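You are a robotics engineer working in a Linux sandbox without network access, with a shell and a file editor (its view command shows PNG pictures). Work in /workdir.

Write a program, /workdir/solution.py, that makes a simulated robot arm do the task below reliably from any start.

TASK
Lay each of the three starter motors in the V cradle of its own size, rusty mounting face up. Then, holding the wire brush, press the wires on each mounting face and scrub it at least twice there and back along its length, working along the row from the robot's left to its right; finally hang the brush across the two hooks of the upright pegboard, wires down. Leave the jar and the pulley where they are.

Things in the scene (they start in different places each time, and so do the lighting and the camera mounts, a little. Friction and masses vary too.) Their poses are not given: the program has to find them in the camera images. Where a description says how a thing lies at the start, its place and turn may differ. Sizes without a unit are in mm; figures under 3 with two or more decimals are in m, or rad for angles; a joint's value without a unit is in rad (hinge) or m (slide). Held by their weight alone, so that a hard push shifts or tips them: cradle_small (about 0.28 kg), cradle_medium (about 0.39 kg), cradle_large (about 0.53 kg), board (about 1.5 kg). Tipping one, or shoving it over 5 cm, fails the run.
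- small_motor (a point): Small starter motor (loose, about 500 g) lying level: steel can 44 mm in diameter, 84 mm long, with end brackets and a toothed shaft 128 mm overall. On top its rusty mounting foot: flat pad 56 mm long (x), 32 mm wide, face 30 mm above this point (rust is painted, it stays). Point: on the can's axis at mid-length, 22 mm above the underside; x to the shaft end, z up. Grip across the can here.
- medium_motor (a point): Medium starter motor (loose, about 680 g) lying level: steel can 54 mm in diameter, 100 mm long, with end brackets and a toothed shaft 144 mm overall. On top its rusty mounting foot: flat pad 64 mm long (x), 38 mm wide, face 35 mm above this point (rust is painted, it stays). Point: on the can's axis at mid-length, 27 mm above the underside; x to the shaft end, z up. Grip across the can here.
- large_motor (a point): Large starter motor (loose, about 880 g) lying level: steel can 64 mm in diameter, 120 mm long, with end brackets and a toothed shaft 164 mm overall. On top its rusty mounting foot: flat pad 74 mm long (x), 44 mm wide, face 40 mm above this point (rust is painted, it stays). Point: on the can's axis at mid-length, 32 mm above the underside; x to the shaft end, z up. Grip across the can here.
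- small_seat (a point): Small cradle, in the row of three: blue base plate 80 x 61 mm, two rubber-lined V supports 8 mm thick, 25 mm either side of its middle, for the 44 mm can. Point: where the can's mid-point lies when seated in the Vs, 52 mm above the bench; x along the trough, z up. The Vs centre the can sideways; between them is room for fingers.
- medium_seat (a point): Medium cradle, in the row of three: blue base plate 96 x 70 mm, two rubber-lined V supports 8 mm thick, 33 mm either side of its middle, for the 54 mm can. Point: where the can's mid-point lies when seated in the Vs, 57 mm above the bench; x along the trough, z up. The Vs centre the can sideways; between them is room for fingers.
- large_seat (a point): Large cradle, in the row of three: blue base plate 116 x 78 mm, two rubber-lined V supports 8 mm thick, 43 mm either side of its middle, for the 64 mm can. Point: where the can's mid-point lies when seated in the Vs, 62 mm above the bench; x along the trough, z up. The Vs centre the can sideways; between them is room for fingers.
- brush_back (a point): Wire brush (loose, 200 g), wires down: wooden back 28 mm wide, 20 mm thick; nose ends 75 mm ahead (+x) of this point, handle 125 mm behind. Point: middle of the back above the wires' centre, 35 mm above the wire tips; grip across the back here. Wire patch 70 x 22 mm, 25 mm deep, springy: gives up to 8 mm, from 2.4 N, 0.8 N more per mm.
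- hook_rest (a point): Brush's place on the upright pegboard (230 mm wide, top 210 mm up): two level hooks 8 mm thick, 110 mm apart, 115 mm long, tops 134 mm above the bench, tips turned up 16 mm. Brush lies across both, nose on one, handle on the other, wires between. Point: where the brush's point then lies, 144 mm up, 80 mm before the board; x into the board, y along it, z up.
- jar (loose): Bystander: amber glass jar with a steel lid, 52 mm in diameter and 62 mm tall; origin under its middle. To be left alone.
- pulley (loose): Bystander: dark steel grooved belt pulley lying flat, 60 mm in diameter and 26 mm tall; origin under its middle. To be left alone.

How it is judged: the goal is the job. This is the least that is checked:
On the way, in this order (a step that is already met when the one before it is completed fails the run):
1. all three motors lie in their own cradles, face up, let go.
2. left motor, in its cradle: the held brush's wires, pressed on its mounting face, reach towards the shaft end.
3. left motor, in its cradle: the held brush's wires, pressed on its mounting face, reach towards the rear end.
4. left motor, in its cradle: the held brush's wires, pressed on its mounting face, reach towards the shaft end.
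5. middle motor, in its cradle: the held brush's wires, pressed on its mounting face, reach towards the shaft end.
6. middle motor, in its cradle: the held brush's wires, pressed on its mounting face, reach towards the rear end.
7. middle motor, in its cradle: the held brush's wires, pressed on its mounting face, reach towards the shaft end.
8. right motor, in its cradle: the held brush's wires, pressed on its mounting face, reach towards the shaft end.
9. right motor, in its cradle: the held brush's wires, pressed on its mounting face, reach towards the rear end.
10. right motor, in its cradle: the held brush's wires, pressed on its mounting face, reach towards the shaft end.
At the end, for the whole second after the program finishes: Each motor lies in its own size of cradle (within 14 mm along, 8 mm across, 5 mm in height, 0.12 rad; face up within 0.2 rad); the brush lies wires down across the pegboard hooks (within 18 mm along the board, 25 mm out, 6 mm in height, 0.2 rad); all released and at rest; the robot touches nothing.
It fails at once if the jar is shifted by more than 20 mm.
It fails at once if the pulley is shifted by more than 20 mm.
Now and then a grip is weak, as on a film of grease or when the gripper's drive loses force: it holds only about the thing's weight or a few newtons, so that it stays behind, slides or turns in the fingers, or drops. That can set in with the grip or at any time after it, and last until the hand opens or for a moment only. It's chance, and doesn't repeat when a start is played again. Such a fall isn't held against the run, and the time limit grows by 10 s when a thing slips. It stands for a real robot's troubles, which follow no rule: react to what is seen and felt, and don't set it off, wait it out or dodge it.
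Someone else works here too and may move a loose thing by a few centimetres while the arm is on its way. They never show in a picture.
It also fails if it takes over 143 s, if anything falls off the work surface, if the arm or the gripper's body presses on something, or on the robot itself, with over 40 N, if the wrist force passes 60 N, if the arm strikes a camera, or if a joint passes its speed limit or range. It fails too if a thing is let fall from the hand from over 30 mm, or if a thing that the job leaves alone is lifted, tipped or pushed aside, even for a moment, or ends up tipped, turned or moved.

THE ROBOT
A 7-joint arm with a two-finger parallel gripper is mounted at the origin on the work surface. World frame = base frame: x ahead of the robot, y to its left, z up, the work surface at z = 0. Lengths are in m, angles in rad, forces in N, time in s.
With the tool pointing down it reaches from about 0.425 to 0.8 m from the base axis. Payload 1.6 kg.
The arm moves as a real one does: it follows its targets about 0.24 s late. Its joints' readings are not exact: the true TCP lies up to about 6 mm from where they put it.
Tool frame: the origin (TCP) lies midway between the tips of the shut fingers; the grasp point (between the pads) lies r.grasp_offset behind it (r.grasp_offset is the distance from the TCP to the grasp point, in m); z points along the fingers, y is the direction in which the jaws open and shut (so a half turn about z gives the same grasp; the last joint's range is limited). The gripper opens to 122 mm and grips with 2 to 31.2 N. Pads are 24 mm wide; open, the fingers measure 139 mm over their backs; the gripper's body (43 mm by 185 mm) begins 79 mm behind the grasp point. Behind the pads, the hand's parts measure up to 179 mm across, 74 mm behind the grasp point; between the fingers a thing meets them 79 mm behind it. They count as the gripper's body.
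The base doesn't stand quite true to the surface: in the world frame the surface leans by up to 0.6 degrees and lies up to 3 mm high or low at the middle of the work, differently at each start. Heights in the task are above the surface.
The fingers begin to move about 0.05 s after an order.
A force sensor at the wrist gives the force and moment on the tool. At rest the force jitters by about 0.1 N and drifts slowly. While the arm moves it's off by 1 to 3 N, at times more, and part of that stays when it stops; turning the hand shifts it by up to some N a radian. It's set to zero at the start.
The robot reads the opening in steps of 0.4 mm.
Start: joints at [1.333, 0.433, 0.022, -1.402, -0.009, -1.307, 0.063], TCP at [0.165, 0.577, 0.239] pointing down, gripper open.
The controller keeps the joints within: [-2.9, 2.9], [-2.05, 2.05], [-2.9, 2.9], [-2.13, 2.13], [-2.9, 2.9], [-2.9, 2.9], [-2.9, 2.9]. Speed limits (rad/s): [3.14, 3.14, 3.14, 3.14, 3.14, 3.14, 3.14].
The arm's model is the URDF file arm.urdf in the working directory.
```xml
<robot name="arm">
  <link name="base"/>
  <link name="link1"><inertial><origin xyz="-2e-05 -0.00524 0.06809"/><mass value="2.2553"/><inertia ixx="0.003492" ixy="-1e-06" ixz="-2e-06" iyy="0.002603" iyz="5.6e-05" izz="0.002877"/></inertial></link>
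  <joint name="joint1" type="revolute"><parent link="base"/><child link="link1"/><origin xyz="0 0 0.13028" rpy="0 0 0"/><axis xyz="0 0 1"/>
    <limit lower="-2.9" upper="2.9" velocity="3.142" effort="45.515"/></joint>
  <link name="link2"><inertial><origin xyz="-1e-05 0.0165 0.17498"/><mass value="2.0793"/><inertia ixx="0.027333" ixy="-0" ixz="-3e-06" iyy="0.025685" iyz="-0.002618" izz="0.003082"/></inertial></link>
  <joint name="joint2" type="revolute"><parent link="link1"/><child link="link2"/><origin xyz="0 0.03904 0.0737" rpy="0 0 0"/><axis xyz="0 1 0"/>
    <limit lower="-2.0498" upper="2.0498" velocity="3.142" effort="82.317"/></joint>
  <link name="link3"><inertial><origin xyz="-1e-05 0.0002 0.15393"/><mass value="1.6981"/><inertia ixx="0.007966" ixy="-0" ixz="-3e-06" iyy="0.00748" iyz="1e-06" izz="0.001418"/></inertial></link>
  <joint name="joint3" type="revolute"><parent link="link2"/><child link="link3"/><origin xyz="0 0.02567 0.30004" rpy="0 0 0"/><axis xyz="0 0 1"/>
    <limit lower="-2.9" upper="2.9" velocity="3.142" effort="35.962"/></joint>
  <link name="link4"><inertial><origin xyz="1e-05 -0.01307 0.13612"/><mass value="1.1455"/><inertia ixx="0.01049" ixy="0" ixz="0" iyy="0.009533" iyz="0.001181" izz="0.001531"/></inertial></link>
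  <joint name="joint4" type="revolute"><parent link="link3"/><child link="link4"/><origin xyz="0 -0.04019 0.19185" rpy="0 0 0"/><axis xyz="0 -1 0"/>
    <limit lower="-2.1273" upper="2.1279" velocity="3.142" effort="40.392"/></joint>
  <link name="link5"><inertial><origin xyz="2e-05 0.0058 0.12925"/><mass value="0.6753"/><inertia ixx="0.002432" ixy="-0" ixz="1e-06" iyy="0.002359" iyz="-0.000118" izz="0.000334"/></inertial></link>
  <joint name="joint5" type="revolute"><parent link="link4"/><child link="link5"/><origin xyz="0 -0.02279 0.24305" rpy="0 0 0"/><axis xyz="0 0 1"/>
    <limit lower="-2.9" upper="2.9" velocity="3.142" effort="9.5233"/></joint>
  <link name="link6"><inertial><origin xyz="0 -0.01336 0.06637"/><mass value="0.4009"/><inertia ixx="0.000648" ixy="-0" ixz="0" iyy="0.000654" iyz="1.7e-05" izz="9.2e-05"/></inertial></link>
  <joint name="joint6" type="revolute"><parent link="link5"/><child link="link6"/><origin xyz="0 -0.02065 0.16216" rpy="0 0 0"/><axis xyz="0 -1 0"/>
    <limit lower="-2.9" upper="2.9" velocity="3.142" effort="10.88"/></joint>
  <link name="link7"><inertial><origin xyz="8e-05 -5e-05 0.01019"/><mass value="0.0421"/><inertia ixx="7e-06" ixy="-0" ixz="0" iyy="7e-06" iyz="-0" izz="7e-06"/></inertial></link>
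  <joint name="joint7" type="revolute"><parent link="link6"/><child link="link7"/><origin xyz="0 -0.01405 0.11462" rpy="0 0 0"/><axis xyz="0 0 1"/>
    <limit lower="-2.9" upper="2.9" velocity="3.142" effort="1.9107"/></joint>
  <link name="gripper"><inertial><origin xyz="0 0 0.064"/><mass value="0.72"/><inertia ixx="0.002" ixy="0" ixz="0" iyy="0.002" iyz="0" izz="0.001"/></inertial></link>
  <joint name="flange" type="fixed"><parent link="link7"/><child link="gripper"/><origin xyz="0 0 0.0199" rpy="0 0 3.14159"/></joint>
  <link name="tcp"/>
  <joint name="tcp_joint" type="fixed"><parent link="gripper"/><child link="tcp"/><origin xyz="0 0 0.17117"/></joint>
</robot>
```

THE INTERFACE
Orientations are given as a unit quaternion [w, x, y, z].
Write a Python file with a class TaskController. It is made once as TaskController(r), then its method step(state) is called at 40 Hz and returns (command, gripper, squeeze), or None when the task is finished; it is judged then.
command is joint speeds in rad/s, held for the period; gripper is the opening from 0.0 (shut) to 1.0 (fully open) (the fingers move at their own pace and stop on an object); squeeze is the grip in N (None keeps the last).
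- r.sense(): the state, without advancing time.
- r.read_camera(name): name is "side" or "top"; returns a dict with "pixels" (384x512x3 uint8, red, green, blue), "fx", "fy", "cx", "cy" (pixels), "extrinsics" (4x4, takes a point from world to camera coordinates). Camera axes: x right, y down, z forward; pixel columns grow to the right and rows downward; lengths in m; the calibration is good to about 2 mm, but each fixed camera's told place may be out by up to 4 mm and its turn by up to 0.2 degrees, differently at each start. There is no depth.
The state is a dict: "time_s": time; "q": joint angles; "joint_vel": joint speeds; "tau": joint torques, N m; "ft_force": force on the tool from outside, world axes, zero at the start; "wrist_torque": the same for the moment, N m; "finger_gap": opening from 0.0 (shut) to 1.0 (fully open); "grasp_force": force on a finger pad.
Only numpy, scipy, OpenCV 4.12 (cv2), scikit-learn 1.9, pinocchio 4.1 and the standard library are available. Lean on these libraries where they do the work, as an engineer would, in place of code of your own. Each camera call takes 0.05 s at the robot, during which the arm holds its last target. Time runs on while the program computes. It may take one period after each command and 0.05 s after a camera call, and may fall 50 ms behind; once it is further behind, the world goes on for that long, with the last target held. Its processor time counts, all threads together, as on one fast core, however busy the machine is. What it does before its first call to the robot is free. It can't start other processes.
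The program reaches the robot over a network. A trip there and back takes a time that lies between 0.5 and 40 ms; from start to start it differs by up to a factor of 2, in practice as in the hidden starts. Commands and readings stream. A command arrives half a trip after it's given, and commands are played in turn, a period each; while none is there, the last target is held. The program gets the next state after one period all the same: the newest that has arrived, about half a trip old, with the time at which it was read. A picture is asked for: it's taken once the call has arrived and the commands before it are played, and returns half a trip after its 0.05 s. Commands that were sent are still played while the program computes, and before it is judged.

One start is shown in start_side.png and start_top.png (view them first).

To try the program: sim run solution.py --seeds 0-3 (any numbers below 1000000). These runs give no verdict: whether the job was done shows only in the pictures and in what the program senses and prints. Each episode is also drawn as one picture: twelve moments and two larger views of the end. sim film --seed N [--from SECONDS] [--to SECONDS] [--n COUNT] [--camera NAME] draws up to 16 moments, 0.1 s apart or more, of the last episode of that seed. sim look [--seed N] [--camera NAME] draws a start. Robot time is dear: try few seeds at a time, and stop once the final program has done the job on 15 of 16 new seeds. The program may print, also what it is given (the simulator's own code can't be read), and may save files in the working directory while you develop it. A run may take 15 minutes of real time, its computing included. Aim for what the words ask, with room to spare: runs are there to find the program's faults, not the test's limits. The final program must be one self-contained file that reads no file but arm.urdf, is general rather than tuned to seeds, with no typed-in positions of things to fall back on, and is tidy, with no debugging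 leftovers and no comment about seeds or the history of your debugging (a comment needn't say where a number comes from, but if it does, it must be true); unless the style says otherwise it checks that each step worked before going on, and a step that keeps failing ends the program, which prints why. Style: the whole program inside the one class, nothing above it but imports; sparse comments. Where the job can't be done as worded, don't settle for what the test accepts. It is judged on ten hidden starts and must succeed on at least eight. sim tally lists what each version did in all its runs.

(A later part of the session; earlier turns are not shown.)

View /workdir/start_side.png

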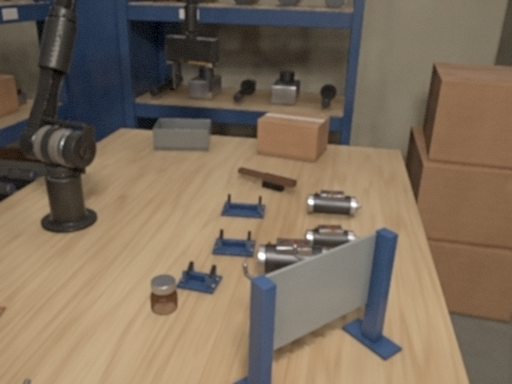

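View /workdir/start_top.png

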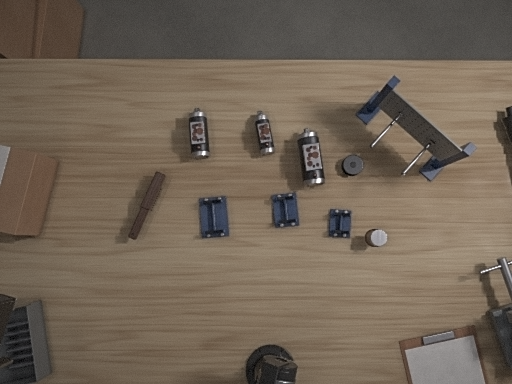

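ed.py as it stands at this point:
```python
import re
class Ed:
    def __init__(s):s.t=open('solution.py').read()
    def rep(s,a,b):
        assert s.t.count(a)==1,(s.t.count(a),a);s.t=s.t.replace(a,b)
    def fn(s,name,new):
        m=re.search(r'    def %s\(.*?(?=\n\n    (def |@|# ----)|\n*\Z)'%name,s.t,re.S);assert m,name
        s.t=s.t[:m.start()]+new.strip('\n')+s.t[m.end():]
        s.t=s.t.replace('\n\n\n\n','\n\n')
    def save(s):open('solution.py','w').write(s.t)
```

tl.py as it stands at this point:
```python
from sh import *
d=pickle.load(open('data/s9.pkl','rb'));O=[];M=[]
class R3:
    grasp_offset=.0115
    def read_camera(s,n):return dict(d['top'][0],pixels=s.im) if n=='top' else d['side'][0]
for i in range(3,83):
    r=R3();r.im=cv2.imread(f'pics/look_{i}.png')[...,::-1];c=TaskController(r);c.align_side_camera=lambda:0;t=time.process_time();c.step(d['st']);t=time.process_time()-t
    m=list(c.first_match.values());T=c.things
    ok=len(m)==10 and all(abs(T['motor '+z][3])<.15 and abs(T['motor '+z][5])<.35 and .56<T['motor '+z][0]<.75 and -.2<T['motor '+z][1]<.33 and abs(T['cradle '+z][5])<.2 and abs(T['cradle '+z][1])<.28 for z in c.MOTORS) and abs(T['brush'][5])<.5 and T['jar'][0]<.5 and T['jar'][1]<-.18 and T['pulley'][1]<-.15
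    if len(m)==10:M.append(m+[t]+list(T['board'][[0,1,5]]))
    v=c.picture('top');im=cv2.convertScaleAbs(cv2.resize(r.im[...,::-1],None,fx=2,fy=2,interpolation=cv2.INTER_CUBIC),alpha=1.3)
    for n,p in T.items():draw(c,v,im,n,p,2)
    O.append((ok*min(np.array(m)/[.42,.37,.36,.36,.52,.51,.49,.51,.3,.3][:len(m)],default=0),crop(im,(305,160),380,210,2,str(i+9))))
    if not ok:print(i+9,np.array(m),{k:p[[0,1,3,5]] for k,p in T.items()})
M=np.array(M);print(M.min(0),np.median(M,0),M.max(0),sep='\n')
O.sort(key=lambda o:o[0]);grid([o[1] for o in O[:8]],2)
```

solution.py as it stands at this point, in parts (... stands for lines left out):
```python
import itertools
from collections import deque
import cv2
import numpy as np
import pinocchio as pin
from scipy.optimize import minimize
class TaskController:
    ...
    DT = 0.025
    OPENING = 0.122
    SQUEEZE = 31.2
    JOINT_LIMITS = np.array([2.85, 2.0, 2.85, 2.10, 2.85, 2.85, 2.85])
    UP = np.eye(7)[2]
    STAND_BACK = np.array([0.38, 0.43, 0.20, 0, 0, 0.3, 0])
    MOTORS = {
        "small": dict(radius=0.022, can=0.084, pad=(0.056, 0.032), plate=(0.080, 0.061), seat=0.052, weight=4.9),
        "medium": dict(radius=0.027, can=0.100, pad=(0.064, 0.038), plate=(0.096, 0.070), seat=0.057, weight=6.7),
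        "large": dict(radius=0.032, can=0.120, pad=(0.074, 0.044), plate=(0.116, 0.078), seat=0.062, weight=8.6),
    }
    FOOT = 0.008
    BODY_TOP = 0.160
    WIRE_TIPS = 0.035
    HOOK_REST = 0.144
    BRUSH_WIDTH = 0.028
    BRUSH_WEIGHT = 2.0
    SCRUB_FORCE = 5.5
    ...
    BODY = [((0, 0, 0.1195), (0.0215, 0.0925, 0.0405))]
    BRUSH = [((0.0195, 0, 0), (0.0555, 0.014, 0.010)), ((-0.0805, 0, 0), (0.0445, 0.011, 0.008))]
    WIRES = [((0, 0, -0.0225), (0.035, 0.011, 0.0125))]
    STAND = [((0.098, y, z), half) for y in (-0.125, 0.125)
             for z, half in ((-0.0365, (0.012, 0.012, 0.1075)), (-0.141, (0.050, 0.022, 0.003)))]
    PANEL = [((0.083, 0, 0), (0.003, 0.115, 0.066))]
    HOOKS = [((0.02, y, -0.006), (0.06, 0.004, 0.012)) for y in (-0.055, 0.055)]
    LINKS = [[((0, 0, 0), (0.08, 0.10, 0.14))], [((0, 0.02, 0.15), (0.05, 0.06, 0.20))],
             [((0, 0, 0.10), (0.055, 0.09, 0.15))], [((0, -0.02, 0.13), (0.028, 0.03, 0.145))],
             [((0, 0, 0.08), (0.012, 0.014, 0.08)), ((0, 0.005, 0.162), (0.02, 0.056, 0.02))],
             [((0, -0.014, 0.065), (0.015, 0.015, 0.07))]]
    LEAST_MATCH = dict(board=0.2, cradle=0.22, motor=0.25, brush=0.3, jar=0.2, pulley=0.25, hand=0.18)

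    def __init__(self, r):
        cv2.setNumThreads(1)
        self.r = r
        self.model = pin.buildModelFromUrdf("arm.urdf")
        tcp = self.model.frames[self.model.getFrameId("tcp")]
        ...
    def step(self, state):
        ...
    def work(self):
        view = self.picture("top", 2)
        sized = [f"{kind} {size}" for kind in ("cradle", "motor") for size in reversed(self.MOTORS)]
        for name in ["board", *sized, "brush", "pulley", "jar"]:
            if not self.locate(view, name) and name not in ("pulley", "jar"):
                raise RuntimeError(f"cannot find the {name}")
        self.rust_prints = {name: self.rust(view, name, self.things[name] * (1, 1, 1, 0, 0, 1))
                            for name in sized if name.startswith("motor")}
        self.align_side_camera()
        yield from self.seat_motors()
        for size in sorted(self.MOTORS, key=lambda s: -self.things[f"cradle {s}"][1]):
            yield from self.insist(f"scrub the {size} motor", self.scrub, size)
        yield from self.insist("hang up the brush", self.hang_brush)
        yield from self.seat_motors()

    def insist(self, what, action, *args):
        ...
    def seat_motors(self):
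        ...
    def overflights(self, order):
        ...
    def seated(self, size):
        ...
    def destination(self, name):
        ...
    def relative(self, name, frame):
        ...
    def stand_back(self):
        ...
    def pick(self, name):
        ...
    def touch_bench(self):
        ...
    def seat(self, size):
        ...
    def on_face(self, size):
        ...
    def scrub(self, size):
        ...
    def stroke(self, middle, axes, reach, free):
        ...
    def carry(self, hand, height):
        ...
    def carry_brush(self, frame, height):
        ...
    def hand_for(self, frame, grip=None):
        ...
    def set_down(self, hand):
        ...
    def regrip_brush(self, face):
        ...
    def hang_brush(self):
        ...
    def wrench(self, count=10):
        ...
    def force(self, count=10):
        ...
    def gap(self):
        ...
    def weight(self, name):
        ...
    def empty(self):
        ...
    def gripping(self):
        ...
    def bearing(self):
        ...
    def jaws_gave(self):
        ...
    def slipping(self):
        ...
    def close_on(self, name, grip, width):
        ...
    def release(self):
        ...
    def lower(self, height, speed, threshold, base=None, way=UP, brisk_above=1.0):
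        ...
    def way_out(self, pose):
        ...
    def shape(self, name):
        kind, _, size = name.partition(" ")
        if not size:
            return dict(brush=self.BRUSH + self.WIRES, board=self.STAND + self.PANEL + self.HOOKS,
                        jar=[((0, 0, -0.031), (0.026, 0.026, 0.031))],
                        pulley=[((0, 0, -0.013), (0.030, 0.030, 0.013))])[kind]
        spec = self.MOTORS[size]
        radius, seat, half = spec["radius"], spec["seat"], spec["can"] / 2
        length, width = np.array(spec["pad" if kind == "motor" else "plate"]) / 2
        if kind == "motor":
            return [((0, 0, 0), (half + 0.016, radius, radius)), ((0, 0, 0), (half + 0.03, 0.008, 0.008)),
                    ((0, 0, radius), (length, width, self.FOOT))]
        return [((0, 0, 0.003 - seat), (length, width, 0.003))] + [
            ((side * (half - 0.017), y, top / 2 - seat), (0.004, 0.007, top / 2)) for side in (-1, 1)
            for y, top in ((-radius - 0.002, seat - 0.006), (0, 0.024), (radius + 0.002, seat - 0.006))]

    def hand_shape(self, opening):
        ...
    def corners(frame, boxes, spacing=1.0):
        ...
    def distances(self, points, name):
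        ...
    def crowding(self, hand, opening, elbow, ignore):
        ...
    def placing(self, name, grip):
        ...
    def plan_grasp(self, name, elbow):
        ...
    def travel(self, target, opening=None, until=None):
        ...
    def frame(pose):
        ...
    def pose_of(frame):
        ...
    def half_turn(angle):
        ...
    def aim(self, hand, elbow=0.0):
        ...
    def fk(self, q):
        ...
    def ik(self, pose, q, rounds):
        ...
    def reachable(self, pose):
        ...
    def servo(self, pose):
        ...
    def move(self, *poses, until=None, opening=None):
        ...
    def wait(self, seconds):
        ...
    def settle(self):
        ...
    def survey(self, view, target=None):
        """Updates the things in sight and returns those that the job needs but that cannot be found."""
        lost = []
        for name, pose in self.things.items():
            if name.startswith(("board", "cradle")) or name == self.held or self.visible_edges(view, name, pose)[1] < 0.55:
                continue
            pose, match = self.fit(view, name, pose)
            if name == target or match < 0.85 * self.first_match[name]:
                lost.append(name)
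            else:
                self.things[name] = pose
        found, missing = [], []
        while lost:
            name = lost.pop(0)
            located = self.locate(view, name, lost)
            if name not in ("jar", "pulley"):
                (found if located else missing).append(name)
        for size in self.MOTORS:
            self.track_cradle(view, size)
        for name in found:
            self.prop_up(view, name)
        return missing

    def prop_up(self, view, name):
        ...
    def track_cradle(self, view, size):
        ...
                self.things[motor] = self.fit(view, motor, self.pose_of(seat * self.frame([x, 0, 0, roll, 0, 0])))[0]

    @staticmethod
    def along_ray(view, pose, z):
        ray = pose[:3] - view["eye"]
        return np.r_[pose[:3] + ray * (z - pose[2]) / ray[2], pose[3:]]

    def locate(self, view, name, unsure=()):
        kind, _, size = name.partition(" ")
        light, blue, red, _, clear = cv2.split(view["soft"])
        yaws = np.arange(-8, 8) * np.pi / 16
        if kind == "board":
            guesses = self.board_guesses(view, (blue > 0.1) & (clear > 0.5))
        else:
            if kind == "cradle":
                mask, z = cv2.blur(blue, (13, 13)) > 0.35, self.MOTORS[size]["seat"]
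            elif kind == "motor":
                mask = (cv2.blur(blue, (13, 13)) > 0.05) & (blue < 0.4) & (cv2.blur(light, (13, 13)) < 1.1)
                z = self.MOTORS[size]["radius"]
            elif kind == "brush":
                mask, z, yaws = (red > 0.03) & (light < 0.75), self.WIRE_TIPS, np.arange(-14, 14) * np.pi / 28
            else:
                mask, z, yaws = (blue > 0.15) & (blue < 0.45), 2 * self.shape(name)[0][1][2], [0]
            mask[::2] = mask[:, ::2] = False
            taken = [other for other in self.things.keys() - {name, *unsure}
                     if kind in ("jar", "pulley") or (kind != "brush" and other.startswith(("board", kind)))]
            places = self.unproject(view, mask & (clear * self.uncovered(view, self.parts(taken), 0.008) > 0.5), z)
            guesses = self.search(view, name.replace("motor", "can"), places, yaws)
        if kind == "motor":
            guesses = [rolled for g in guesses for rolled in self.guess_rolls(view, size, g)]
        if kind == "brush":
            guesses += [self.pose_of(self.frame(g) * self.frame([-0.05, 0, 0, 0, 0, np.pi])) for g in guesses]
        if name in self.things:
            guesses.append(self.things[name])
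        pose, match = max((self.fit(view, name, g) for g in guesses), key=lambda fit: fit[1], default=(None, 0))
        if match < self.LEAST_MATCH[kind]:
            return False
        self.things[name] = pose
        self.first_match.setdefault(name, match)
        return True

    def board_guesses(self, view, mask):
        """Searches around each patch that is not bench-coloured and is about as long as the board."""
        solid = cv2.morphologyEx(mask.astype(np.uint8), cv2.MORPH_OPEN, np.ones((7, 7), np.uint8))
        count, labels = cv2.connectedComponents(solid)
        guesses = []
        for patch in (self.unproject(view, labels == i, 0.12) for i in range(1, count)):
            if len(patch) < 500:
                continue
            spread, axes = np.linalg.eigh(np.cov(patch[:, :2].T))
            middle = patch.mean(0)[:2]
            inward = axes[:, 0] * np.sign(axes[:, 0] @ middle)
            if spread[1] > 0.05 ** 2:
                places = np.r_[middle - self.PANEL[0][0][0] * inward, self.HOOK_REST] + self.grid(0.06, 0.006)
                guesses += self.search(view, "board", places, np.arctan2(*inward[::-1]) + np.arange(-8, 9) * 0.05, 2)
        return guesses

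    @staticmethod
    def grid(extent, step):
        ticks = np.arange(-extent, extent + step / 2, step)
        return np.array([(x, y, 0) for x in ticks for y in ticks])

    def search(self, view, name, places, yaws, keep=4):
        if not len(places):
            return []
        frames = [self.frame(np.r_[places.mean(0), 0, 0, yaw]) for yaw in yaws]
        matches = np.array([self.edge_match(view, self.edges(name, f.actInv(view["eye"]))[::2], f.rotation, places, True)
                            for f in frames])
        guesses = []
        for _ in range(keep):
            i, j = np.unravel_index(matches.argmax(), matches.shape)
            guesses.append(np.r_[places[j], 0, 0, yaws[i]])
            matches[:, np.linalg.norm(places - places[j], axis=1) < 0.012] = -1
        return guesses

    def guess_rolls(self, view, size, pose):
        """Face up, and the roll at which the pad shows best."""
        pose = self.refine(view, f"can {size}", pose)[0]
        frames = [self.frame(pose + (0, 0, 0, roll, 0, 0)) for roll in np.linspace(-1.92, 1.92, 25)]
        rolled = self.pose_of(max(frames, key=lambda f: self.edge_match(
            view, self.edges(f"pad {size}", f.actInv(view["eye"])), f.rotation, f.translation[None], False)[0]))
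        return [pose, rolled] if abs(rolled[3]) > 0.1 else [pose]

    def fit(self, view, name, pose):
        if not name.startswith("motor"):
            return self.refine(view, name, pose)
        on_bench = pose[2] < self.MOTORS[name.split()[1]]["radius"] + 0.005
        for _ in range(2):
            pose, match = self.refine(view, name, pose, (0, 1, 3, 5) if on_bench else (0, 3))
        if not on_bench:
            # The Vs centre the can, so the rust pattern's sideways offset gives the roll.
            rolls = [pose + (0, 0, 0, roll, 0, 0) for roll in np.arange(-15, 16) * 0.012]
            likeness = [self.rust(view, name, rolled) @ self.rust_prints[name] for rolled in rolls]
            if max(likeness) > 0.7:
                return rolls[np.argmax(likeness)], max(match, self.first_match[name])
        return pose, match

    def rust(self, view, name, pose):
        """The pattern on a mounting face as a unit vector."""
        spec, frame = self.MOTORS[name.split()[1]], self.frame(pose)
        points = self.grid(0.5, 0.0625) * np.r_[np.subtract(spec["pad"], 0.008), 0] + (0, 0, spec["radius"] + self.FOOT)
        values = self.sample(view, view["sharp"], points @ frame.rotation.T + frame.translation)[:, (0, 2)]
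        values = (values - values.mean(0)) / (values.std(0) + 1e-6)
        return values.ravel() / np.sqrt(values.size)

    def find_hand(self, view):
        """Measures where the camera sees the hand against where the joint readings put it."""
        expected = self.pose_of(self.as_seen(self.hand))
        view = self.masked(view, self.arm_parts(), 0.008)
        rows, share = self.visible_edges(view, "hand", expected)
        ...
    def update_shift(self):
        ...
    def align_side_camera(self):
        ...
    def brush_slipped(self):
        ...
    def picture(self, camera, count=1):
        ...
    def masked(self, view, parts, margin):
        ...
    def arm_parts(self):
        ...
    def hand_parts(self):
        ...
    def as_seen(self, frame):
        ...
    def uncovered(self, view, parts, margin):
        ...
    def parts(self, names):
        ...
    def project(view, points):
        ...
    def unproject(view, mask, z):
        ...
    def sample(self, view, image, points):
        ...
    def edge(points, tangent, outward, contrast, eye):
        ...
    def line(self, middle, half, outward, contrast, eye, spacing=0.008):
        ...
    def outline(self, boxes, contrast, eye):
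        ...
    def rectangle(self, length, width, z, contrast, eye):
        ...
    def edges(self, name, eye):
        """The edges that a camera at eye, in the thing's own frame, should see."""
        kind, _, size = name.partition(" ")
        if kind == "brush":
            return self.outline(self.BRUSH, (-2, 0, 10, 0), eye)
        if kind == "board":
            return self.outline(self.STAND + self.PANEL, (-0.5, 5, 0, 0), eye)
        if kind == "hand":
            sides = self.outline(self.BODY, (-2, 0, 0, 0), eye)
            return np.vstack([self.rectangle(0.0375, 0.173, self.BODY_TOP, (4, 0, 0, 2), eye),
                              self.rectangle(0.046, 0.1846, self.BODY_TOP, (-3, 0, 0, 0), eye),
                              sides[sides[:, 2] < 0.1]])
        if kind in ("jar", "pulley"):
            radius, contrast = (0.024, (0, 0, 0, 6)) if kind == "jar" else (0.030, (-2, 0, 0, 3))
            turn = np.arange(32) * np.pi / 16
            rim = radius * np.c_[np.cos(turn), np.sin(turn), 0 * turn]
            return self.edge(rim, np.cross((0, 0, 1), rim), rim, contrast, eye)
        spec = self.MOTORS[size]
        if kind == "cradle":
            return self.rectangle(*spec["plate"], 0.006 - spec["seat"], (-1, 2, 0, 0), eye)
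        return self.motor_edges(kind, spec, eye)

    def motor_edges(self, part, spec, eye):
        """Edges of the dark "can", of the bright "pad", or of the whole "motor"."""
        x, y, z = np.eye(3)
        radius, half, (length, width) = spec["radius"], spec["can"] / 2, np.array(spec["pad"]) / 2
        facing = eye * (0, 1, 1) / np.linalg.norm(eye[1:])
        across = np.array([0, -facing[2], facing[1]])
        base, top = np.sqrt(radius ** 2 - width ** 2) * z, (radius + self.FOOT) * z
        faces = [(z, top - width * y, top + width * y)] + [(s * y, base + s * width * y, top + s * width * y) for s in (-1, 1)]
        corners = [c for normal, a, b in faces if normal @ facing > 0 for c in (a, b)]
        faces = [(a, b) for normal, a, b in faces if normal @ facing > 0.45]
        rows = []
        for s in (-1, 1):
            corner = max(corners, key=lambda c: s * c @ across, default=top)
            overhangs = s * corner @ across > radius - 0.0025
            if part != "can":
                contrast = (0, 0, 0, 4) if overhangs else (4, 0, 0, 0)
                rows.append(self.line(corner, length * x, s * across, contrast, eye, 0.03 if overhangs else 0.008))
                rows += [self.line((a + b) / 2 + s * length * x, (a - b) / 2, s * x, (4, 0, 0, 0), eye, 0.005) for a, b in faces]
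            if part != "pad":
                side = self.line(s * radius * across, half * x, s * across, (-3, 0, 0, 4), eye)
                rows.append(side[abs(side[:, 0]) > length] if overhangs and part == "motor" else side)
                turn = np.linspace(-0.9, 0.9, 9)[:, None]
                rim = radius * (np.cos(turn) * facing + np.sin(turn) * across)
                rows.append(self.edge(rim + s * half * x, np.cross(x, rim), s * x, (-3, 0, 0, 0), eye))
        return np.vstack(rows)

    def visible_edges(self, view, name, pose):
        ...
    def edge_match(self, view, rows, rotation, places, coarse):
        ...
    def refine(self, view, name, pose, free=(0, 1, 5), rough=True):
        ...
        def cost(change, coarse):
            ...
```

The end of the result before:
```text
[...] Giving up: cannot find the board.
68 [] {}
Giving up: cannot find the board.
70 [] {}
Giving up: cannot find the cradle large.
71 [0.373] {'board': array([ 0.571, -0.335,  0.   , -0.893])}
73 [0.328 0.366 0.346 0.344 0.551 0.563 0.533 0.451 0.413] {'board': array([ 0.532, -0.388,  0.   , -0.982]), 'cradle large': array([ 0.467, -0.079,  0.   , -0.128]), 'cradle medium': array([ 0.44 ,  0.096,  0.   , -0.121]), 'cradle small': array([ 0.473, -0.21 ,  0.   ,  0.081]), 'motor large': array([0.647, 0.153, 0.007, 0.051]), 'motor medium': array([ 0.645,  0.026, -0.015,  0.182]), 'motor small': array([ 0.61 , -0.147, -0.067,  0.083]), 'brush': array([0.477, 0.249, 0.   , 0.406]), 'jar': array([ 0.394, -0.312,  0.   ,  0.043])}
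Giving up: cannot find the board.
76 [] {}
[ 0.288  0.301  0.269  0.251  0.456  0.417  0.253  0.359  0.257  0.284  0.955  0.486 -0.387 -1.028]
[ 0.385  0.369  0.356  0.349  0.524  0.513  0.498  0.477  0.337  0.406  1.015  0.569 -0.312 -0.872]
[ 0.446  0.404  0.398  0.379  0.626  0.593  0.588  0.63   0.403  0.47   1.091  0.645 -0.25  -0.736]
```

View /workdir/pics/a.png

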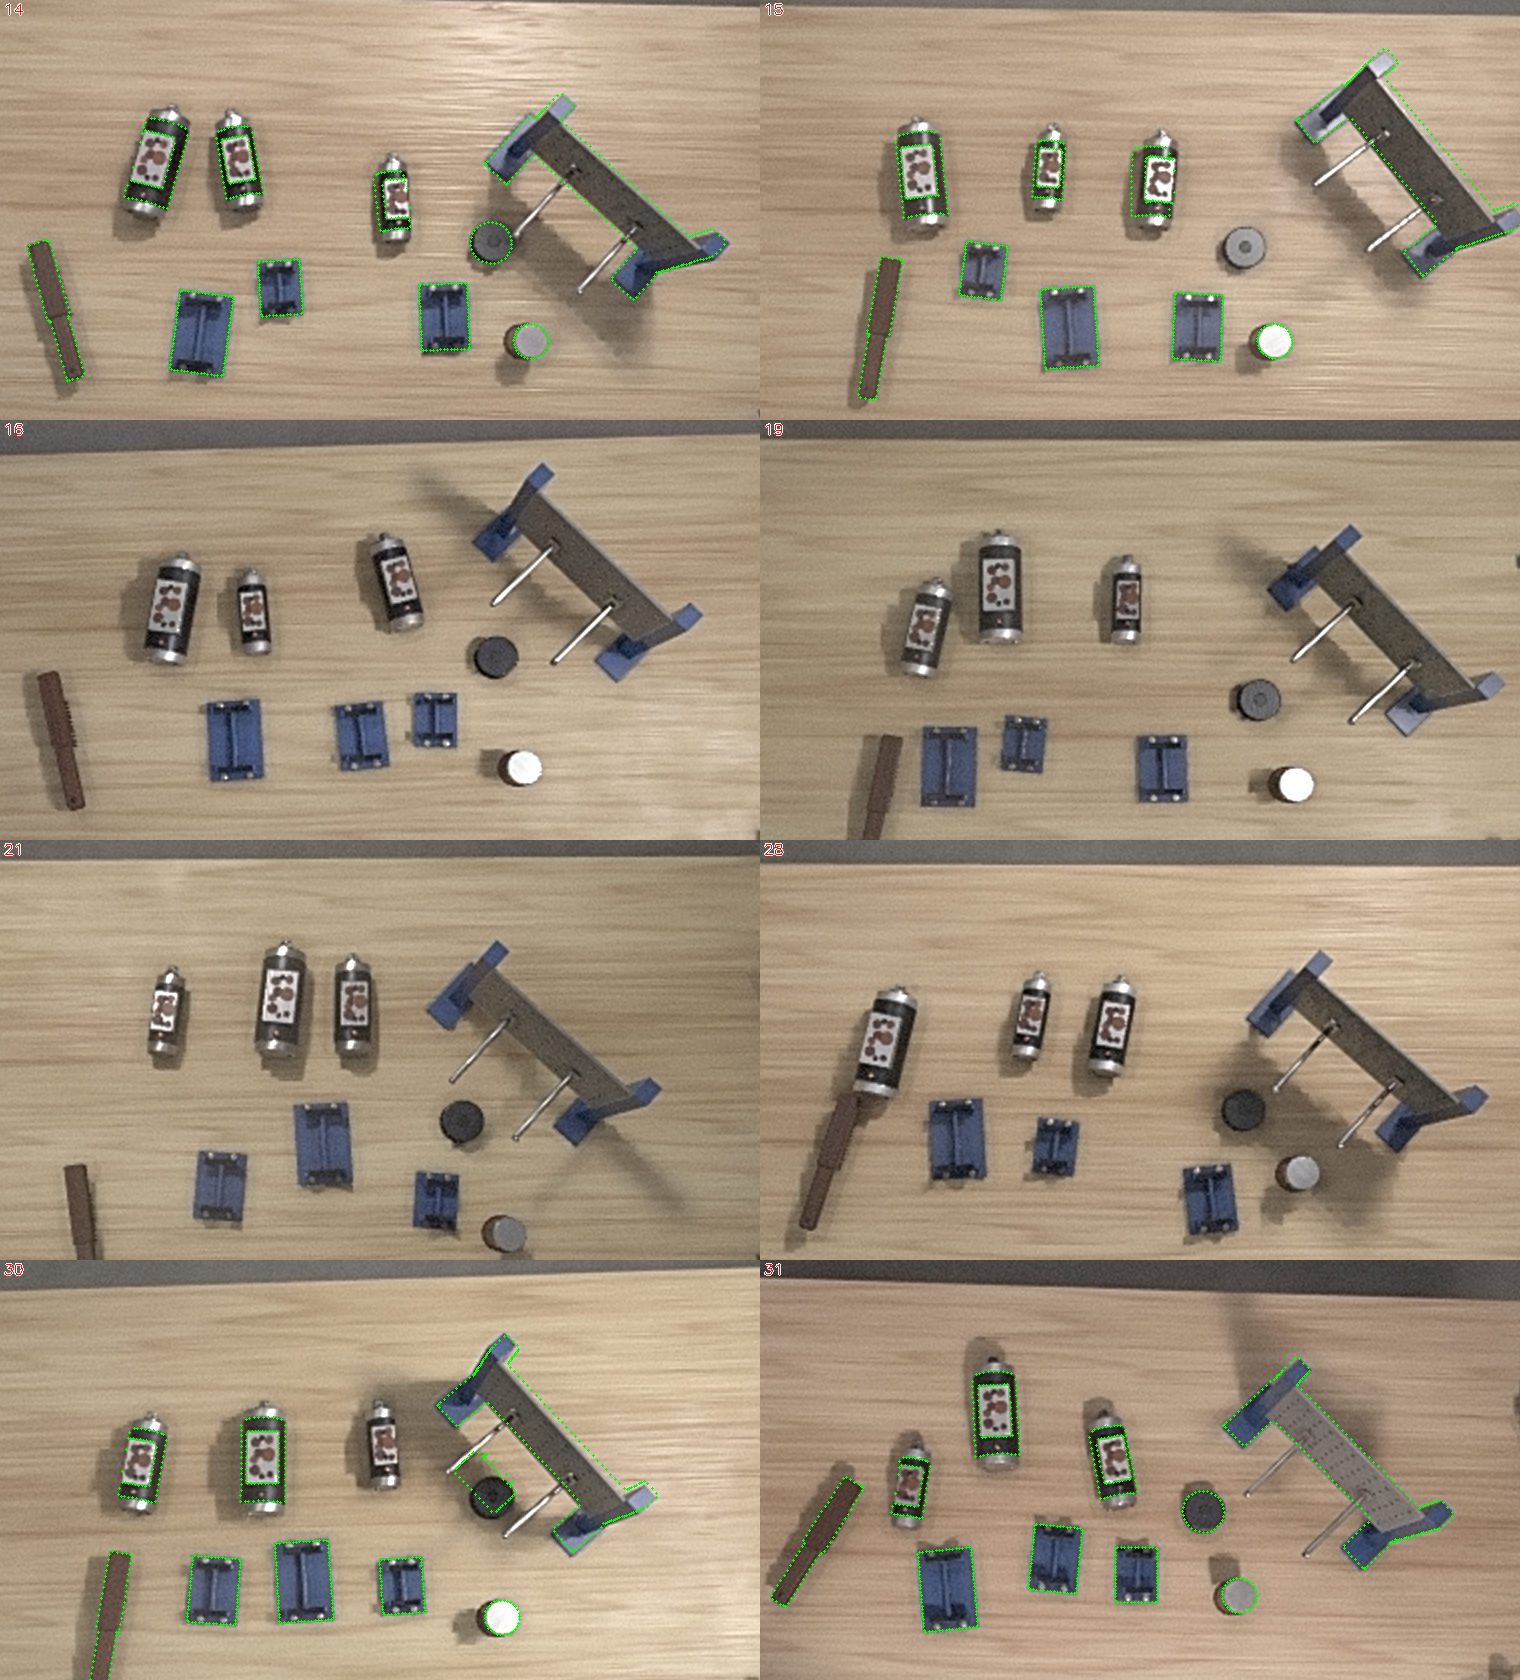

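```bash
cd /workdir; cat > e6.py <<'E'
from ed import Ed
e=Ed()
e.rep('for kind in ("cradle", "motor") for size','for kind in ("motor", "cradle") for size')
e.fn('locate','''
    def locate(self, view, name, unsure=()):
        """Searches the whole work area for a thing; things named as unsure do not keep it out of their places."""
        kind, _, size = name.partition(" ")
        light, blue, red, grey, clear = cv2.split(view["soft"])
        rivals = dict(motor=("board", "motor"), brush=()).get(kind, "")
        taken = [other for other in self.things.keys() - {name, *unsure} if other.startswith(rivals)]
        vacant = clear * self.uncovered(view, self.parts(taken), 0.008) > 0.5
        sparse = vacant.copy()
        sparse[::2] = sparse[:, ::2] = False
        yaws = np.arange(-16, 16) * np.pi / 32
        if kind == "board":
            guesses = self.board_guesses(view, sparse & (blue > 0.2))
        elif kind == "cradle":
            places = self.unproject(view, sparse & (cv2.blur(blue, (13, 13)) > 0.2), 0.006)
            guesses = self.search(view, name, places + (0, 0, self.MOTORS[size]["seat"] - 0.006), yaws[::2])
        elif kind == "motor":
            radius, metal = self.MOTORS[size]["radius"], cv2.blur(grey, (15, 15))
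            rusty = cv2.dilate((red > 0.02).astype(np.uint8), np.ones((5, 5), np.uint8)) > 0
            faces = self.unproject(view, vacant & rusty & (metal > 0.09), 2 * radius + self.FOOT)
            guesses = self.search(view, name, faces - (0, 0, radius + self.FOOT), yaws, 3, False)
            if name in self.things:
                cans = self.search(view, f"can {size}", self.unproject(view, sparse & (metal > 0.09), radius), yaws[::2])
                guesses += [rolled for can in cans for rolled in self.guess_rolls(view, size, can)]
        elif kind == "brush":
            guesses = self.search(view, name, self.unproject(view, sparse & (red > 0.015) & (light < 0.85), self.WIRE_TIPS), yaws)
            guesses += [self.pose_of(self.frame(g) * self.frame([-0.05, 0, 0, 0, 0, np.pi])) for g in guesses]
        else:
            guesses = self.search(view, name, self.unproject(view, sparse & (grey > 0.12), self.BYSTANDERS[name][1]), [0])
        if name in self.things:
            guesses.append(self.things[name])
        pose, match = max((self.fit(view, name, g) for g in guesses), key=lambda fit: fit[1], default=(None, 0))
        if match < self.LEAST_MATCH[kind]:
            return False
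        self.things[name] = pose
        self.first_match.setdefault(name, match)
        return True
''')
e.fn('board_guesses','''
    def board_guesses(self, view, mask):
        """Takes each bluish spot as the toe of one post, and looks for the other toe and both tops."""
        marks = np.array([(x, y, z) for x, z in ((0.066, -0.138), (0.098, 0.071)) for y in (-0.125, 0.125)])
        toes, fits = self.unproject(view, mask, 0.006), []
        for yaw in np.arange(-np.pi, np.pi, 0.03):
            rotation = pin.rpy.rpyToMatrix(0, 0, yaw)
            places = toes - rotation @ marks[1]
            places = places[places @ rotation[:, 0] > 0]
            places = places[self.sample(view, view["soft"], places[:, None] + marks @ rotation.T)[..., 1].min(1) > 0.15]
            fits += [(self.pose_match(view, "board", pose, True), pose) for pose in self.search(view, "board", places, [yaw], 1)]
        return [pose for _, pose in sorted(fits, key=lambda fit: -fit[0])[:4]]
''')
e.rep("yaws, keep=4):","yaws, keep=4, coarse=True):");e.rep("f.rotation, places, True)","f.rotation, places, coarse)")
e.fn('guess_rolls','''
    def guess_rolls(self, view, size, pose):
        """Face down, and the roll at which the pad shows best."""
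        pose = self.refine(view, f"can {size}", pose)[0]
        rolls = [pose + (0, 0, 0, roll, 0, 0) for roll in np.linspace(-1.92, 1.92, 25)]
        return [pose + (0, 0, 0, np.pi, 0, 0), max(rolls, key=lambda rolled: self.pose_match(view, f"pad {size}", rolled))]

    def pose_match(self, view, name, pose, coarse=False):
        frame = self.frame(pose)
        return self.edge_match(view, self.edges(name, frame.actInv(view["eye"])), frame.rotation, pose[None, :3], coarse)[0]
''')
e.fn('fit','''
    def fit(self, view, name, pose):
        if not name.startswith("motor"):
            return self.refine(view, name, pose)
        if pose[2] > 0.04:
            # The Vs centre the can, so the rust pattern's sideways offset gives the roll.
            pose, match = self.refine(view, name, pose, (0, 3))
            rolls = [pose + (0, 0, 0, roll, 0, 0) for roll in np.arange(-15, 16) * 0.012]
            likeness = [self.rust(view, name, rolled) @ self.rust_prints[name] for rolled in rolls]
            if max(likeness) > 0.7:
                return rolls[np.argmax(likeness)], max(match, self.first_match[name])
            return pose, match
        if abs(pose[3]) < 0.15:
            # Flat feet keep it face up; freeing the roll only lets the can's own edges place it.
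            pose, match = self.refine(view, name, pose * (1, 1, 1, 0, 1, 1))
            freed = self.refine(view, name, pose, (0, 1, 3, 5), False)[0]
            return (freed if abs(freed[3]) < 0.1 else pose) * (1, 1, 1, 0, 1, 1), match
        for _ in range(2):
            pose, match = self.refine(view, name, pose, (0, 1, 3, 5) if abs(pose[3]) < 2.5 else (0, 1, 5))
        pad_shows = self.pose_match(view, name.replace("motor", "pad"), pose * (1, 1, 1, 0, 1, 1)) > 0.3
        return pose, match * (0.85 if abs(pose[3]) < 2.5 else 0 if pad_shows else 0.72)
''')
e.rep("""            overhangs = s * corner @ across > radius - 0.0025
            if part != "can":""","""            overhangs = s * corner @ across > radius - 0.0025 and pad_in_sight
            if part == "pad" or (part == "motor" and pad_in_sight):""")
e.rep("""        rows = []
        for s in (-1, 1):
            corner""","""        rows, pad_in_sight = [], facing[2] > -0.55
        for s in (-1, 1):
            corner""")
e.rep("""            radius, contrast = (0.024, (0, 0, 0, 6)) if kind == "jar" else (0.030, (-2, 0, 0, 3))
""","")
e.rep("""        if kind in ("jar", "pulley"):
            turn""","""        if kind in self.BYSTANDERS:
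            turn""")
e.rep("rim = radius * np.c_[","rim = self.BYSTANDERS[kind][0] * np.c_[")
e.rep("rim, contrast, eye)","""rim, (-2 * (kind == "pulley"), 0, 0, 6), eye)""")
e.rep('if name not in ("jar", "pulley"):','if name not in self.BYSTANDERS:');e.rep('name not in ("pulley", "jar")','name not in self.BYSTANDERS')
e.rep("    FOOT =","    BYSTANDERS = dict(pulley=(0.030, 0.026), jar=(0.024, 0.062))  # radius and height of the top\n    FOOT =")
e.rep('"brush", "pulley", "jar"]','"brush", *self.BYSTANDERS]')
e.rep("""        if not size:
            return dict(brush=self.BRUSH + self.WIRES, board=self.STAND + self.PANEL + self.HOOKS,
                        jar=[((0, 0, -0.031), (0.026, 0.026, 0.031))],
                        pulley=[((0, 0, -0.013), (0.030, 0.030, 0.013))])[kind]
""","""        if kind in self.BYSTANDERS:
            # They look alike from above, so each is given room enough for either.
            return [((0, 0, 0.031 - self.BYSTANDERS[kind][1]), (0.03, 0.03, 0.031))]
        if not size:
            return self.BRUSH + self.WIRES if kind == "brush" else self.STAND + self.PANEL + self.HOOKS
""")
e.rep("cradle=0.22, motor=0.25, brush=0.3, jar=0.2, pulley=0.25","cradle=0.16, motor=0.25, brush=0.25, jar=0.2, pulley=0.2")
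e.save()
E
python e6.py; sed -i "s/abs(T\['brush'\]\[5\])<.5/abs(T['brush'][5])<.6/" tl.py; OMP_NUM_THREADS=1 python tl.py
```

View /workdir/pics/a.png

```text
Giving up: cannot find the motor medium.
17 [0.397 0.454] {'board': array([ 0.552, -0.383,  0.   , -0.803]), 'motor large': array([ 0.654, -0.08 , -0.   ,  0.159])}
Giving up: cannot find the motor small.
26 [0.355 0.524 0.524] {'board': array([ 0.498, -0.338,  0.   , -0.916]), 'motor large': array([ 0.677, -0.118,  0.   , -0.224]), 'motor medium': array([ 0.641,  0.098, -0.   ,  0.165])}
Giving up: cannot find the motor small.
33 [0.385 0.48  0.492] {'board': array([ 0.547, -0.303,  0.   , -0.826]), 'motor large': array([0.673, 0.201, 0.   , 0.164]), 'motor medium': array([ 0.707,  0.072,  0.   , -0.099])}
Giving up: cannot find the motor small.
34 [0.29  0.519 0.499] {'board': array([ 0.551, -0.326,  0.   , -1.021]), 'motor large': array([ 0.625, -0.104,  0.   , -0.161]), 'motor medium': array([ 0.629,  0.289,  0.   , -0.248])}
Giving up: cannot find the motor small.
35 [0.36  0.477 0.489] {'board': array([ 0.614, -0.273,  0.   , -0.97 ]), 'motor large': array([0.635, 0.163, 0.   , 0.165]), 'motor medium': array([ 0.682, -0.166, -0.   ,  0.077])}
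Giving up: cannot find the motor small.
37 [0.441 0.505 0.497] {'board': array([ 0.602, -0.336,  0.   , -0.949]), 'motor large': array([0.689, 0.051, 0.   , 0.121]), 'motor medium': array([ 0.594, -0.137, -0.   , -0.014])}
Giving up: cannot find the motor small.
38 [0.328 0.53  0.506] {'board': array([ 0.595, -0.324,  0.   , -0.957]), 'motor large': array([ 0.641, -0.004, -0.   , -0.237]), 'motor medium': array([ 0.647, -0.166, -0.   , -0.041])}
Giving up: cannot find the motor small.
40 [0.414 0.494 0.48 ] {'board': array([ 0.572, -0.32 ,  0.   , -0.878]), 'motor large': array([ 0.627, -0.125, -0.   , -0.048]), 'motor medium': array([ 0.625,  0.249,  0.   , -0.073])}
Giving up: cannot find the motor small.
42 [0.306 0.474 0.481] {'board': array([ 0.592, -0.288,  0.   , -0.866]), 'motor large': array([0.655, 0.266, 0.   , 0.085]), 'motor medium': array([ 0.67 , -0.119, -0.   ,  0.061])}
44 [0.441 0.548 0.544 0.519 0.402 0.387 0.379 0.629 0.319 0.436] {'board': array([ 0.52 , -0.3  ,  0.   , -0.774]), 'motor large': array([ 0.634,  0.034, -0.   , -0.145]), 'motor medium': array([ 0.635,  0.249,  0.   , -0.146]), 'motor small': array([ 0.653, -0.124, -0.   ,  0.148]), 'cradle large': array([ 0.39 , -0.206,  0.   , -0.021]), 'cradle medium': array([ 0.413,  0.167,  0.   , -0.026]), 'cradle small': array([ 0.441, -0.04 ,  0.   ,  0.119]), 'brush': array([0.465, 0.356, 0.   , 0.076]), 'pulley': array([ 0.432, -0.317,  0.   , -0.156]), 'jar': array([ 0.561, -0.272,  0.   , -0.052])}
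48 [0.4   0.49  0.517 0.29  0.383 0.377 0.37  0.486 0.329 0.32 ] {'board': array([ 0.486, -0.367,  0.   , -0.777]), 'motor large': array([ 0.634, -0.09 , -0.   ,  0.049]), 'motor medium': array([0.7  , 0.15 , 0.   , 0.082]), 'motor small': array([ 0.602,  0.014, -0.   ,  0.047]), 'cradle large': array([ 0.453, -0.05 ,  0.   , -0.149]), 'cradle medium': array([ 0.479, -0.196,  0.   , -0.047]), 'cradle small': array([ 0.439,  0.128,  0.   , -0.013]), 'brush': array([0.414, 0.307, 0.   , 0.4  ]), 'pulley': array([ 0.424, -0.292,  0.   ,  0.029]), 'jar': array([ 0.545, -0.371,  0.   , -0.136])}
Giving up: cannot find the motor small.
49 [0.386 0.541 0.513] {'board': array([ 0.57 , -0.366,  0.   , -0.915]), 'motor large': array([ 0.595,  0.064, -0.   ,  0.158]), 'motor medium': array([ 0.619,  0.28 , -0.   ,  0.179])}
Giving up: cannot find the motor small.
51 [0.427 0.514 0.389] {'board': array([ 0.536, -0.348,  0.   , -0.881]), 'motor large': array([ 0.643, -0.112,  0.   , -0.255]), 'motor medium': array([0.652, 0.264, 0.   , 0.08 ])}
Giving up: cannot find the motor small.
53 [0.315 0.554 0.551] {'board': array([ 0.62 , -0.327,  0.   , -0.98 ]), 'motor large': array([0.726, 0.069, 0.   , 0.138]), 'motor medium': array([ 0.652,  0.319,  0.   , -0.217])}
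Giving up: cannot find the motor small.
54 [0.362 0.491 0.461] {'board': array([ 0.529, -0.326,  0.   , -0.895]), 'motor large': array([0.666, 0.03 , 0.   , 0.208]), 'motor medium': array([ 0.68 ,  0.179,  0.   , -0.2  ])}
Giving up: cannot find the motor small.
57 [0.436 0.53  0.543] {'board': array([ 0.503, -0.288,  0.   , -0.796]), 'motor large': array([ 0.695, -0.157, -0.   , -0.014]), 'motor medium': array([ 0.643,  0.009, -0.   , -0.094])}
Giving up: cannot find the motor small.
58 [0.324 0.494 0.495] {'board': array([ 0.575, -0.381,  0.   , -0.912]), 'motor large': array([ 0.666, -0.136, -0.   ,  0.129]), 'motor medium': array([ 0.667, -0.013,  0.   , -0.291])}
Giving up: cannot find the motor small.
60 [0.305 0.49  0.517] {'board': array([ 0.546, -0.293,  0.   , -0.863]), 'motor large': array([0.694, 0.203, 0.   , 0.208]), 'motor medium': array([ 0.647,  0.036,  0.   , -0.151])}
Giving up: cannot find the motor small.
63 [0.362 0.5   0.454] {'board': array([ 0.576, -0.302,  0.   , -0.79 ]), 'motor large': array([ 0.597,  0.035,  0.   , -0.126]), 'motor medium': array([ 0.661, -0.11 , -0.   , -0.077])}
Giving up: cannot find the motor small.
64 [0.404 0.488 0.493] {'board': array([ 0.566, -0.303,  0.   , -0.744]), 'motor large': array([ 0.671,  0.068,  0.   , -0.245]), 'motor medium': array([ 0.673, -0.081, -0.   ,  0.133])}
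Giving up: cannot find the motor small.
67 [0.432 0.51  0.451] {'board': array([ 0.561, -0.273,  0.   , -0.871]), 'motor large': array([ 0.624,  0.096,  0.   , -0.204]), 'motor medium': array([0.646, 0.251, 0.   , 0.069])}
Giving up: cannot find the motor small.
68 [0.298 0.548 0.469] {'board': array([ 0.598, -0.368,  0.   , -0.929]), 'motor large': array([ 0.617,  0.109, -0.   ,  0.014]), 'motor medium': array([ 0.59 ,  0.206, -0.   , -0.11 ])}
Giving up: cannot find the motor small.
72 [0.381 0.481 0.504] {'board': array([ 0.587, -0.276,  0.   , -0.967]), 'motor large': array([ 0.593,  0.057,  0.   , -0.267]), 'motor medium': array([0.648, 0.199, 0.   , 0.19 ])}
Giving up: cannot find the motor small.
79 [0.327 0.518 0.448] {'board': array([ 0.543, -0.364,  0.   , -0.872]), 'motor large': array([ 0.642, -0.163, -0.   , -0.271]), 'motor medium': array([0.685, 0.03 , 0.   , 0.077])}
Giving up: cannot find the motor small.
81 [0.416 0.459 0.492] {'board': array([ 0.547, -0.369,  0.   , -0.921]), 'motor large': array([0.641, 0.278, 0.   , 0.201]), 'motor medium': array([ 0.608, -0.143, -0.   , -0.057])}
Giving up: cannot find the motor small.
83 [0.379 0.487 0.467] {'board': array([ 0.645, -0.288,  0.   , -0.844]), 'motor large': array([ 0.711,  0.062, -0.   , -0.127]), 'motor medium': array([0.614, 0.21 , 0.   , 0.135])}
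Giving up: cannot find the motor small.
86 [0.397 0.471 0.442] {'board': array([ 0.562, -0.355,  0.   , -0.806]), 'motor large': array([0.618, 0.195, 0.   , 0.178]), 'motor medium': array([ 0.673, -0.101, -0.   ,  0.106])}
Giving up: cannot find the motor small.
87 [0.409 0.538 0.52 ] {'board': array([ 0.583, -0.299,  0.   , -0.823]), 'motor large': array([ 0.633, -0.067, -0.   ,  0.065]), 'motor medium': array([ 0.725,  0.079,  0.   , -0.173])}
[ 0.276  0.455  0.46   0.25   0.235  0.225  0.272  0.344  0.279  0.32   0.654  0.486 -0.392 -1.03 ]
[ 0.367  0.543  0.533  0.501  0.369  0.365  0.351  0.475  0.442  0.417  0.895  0.566 -0.309 -0.85 ]
[ 0.447  0.626  0.623  0.585  0.404  0.392  0.379  0.629  0.49   0.476  1.063  0.634 -0.249 -0.735]
```

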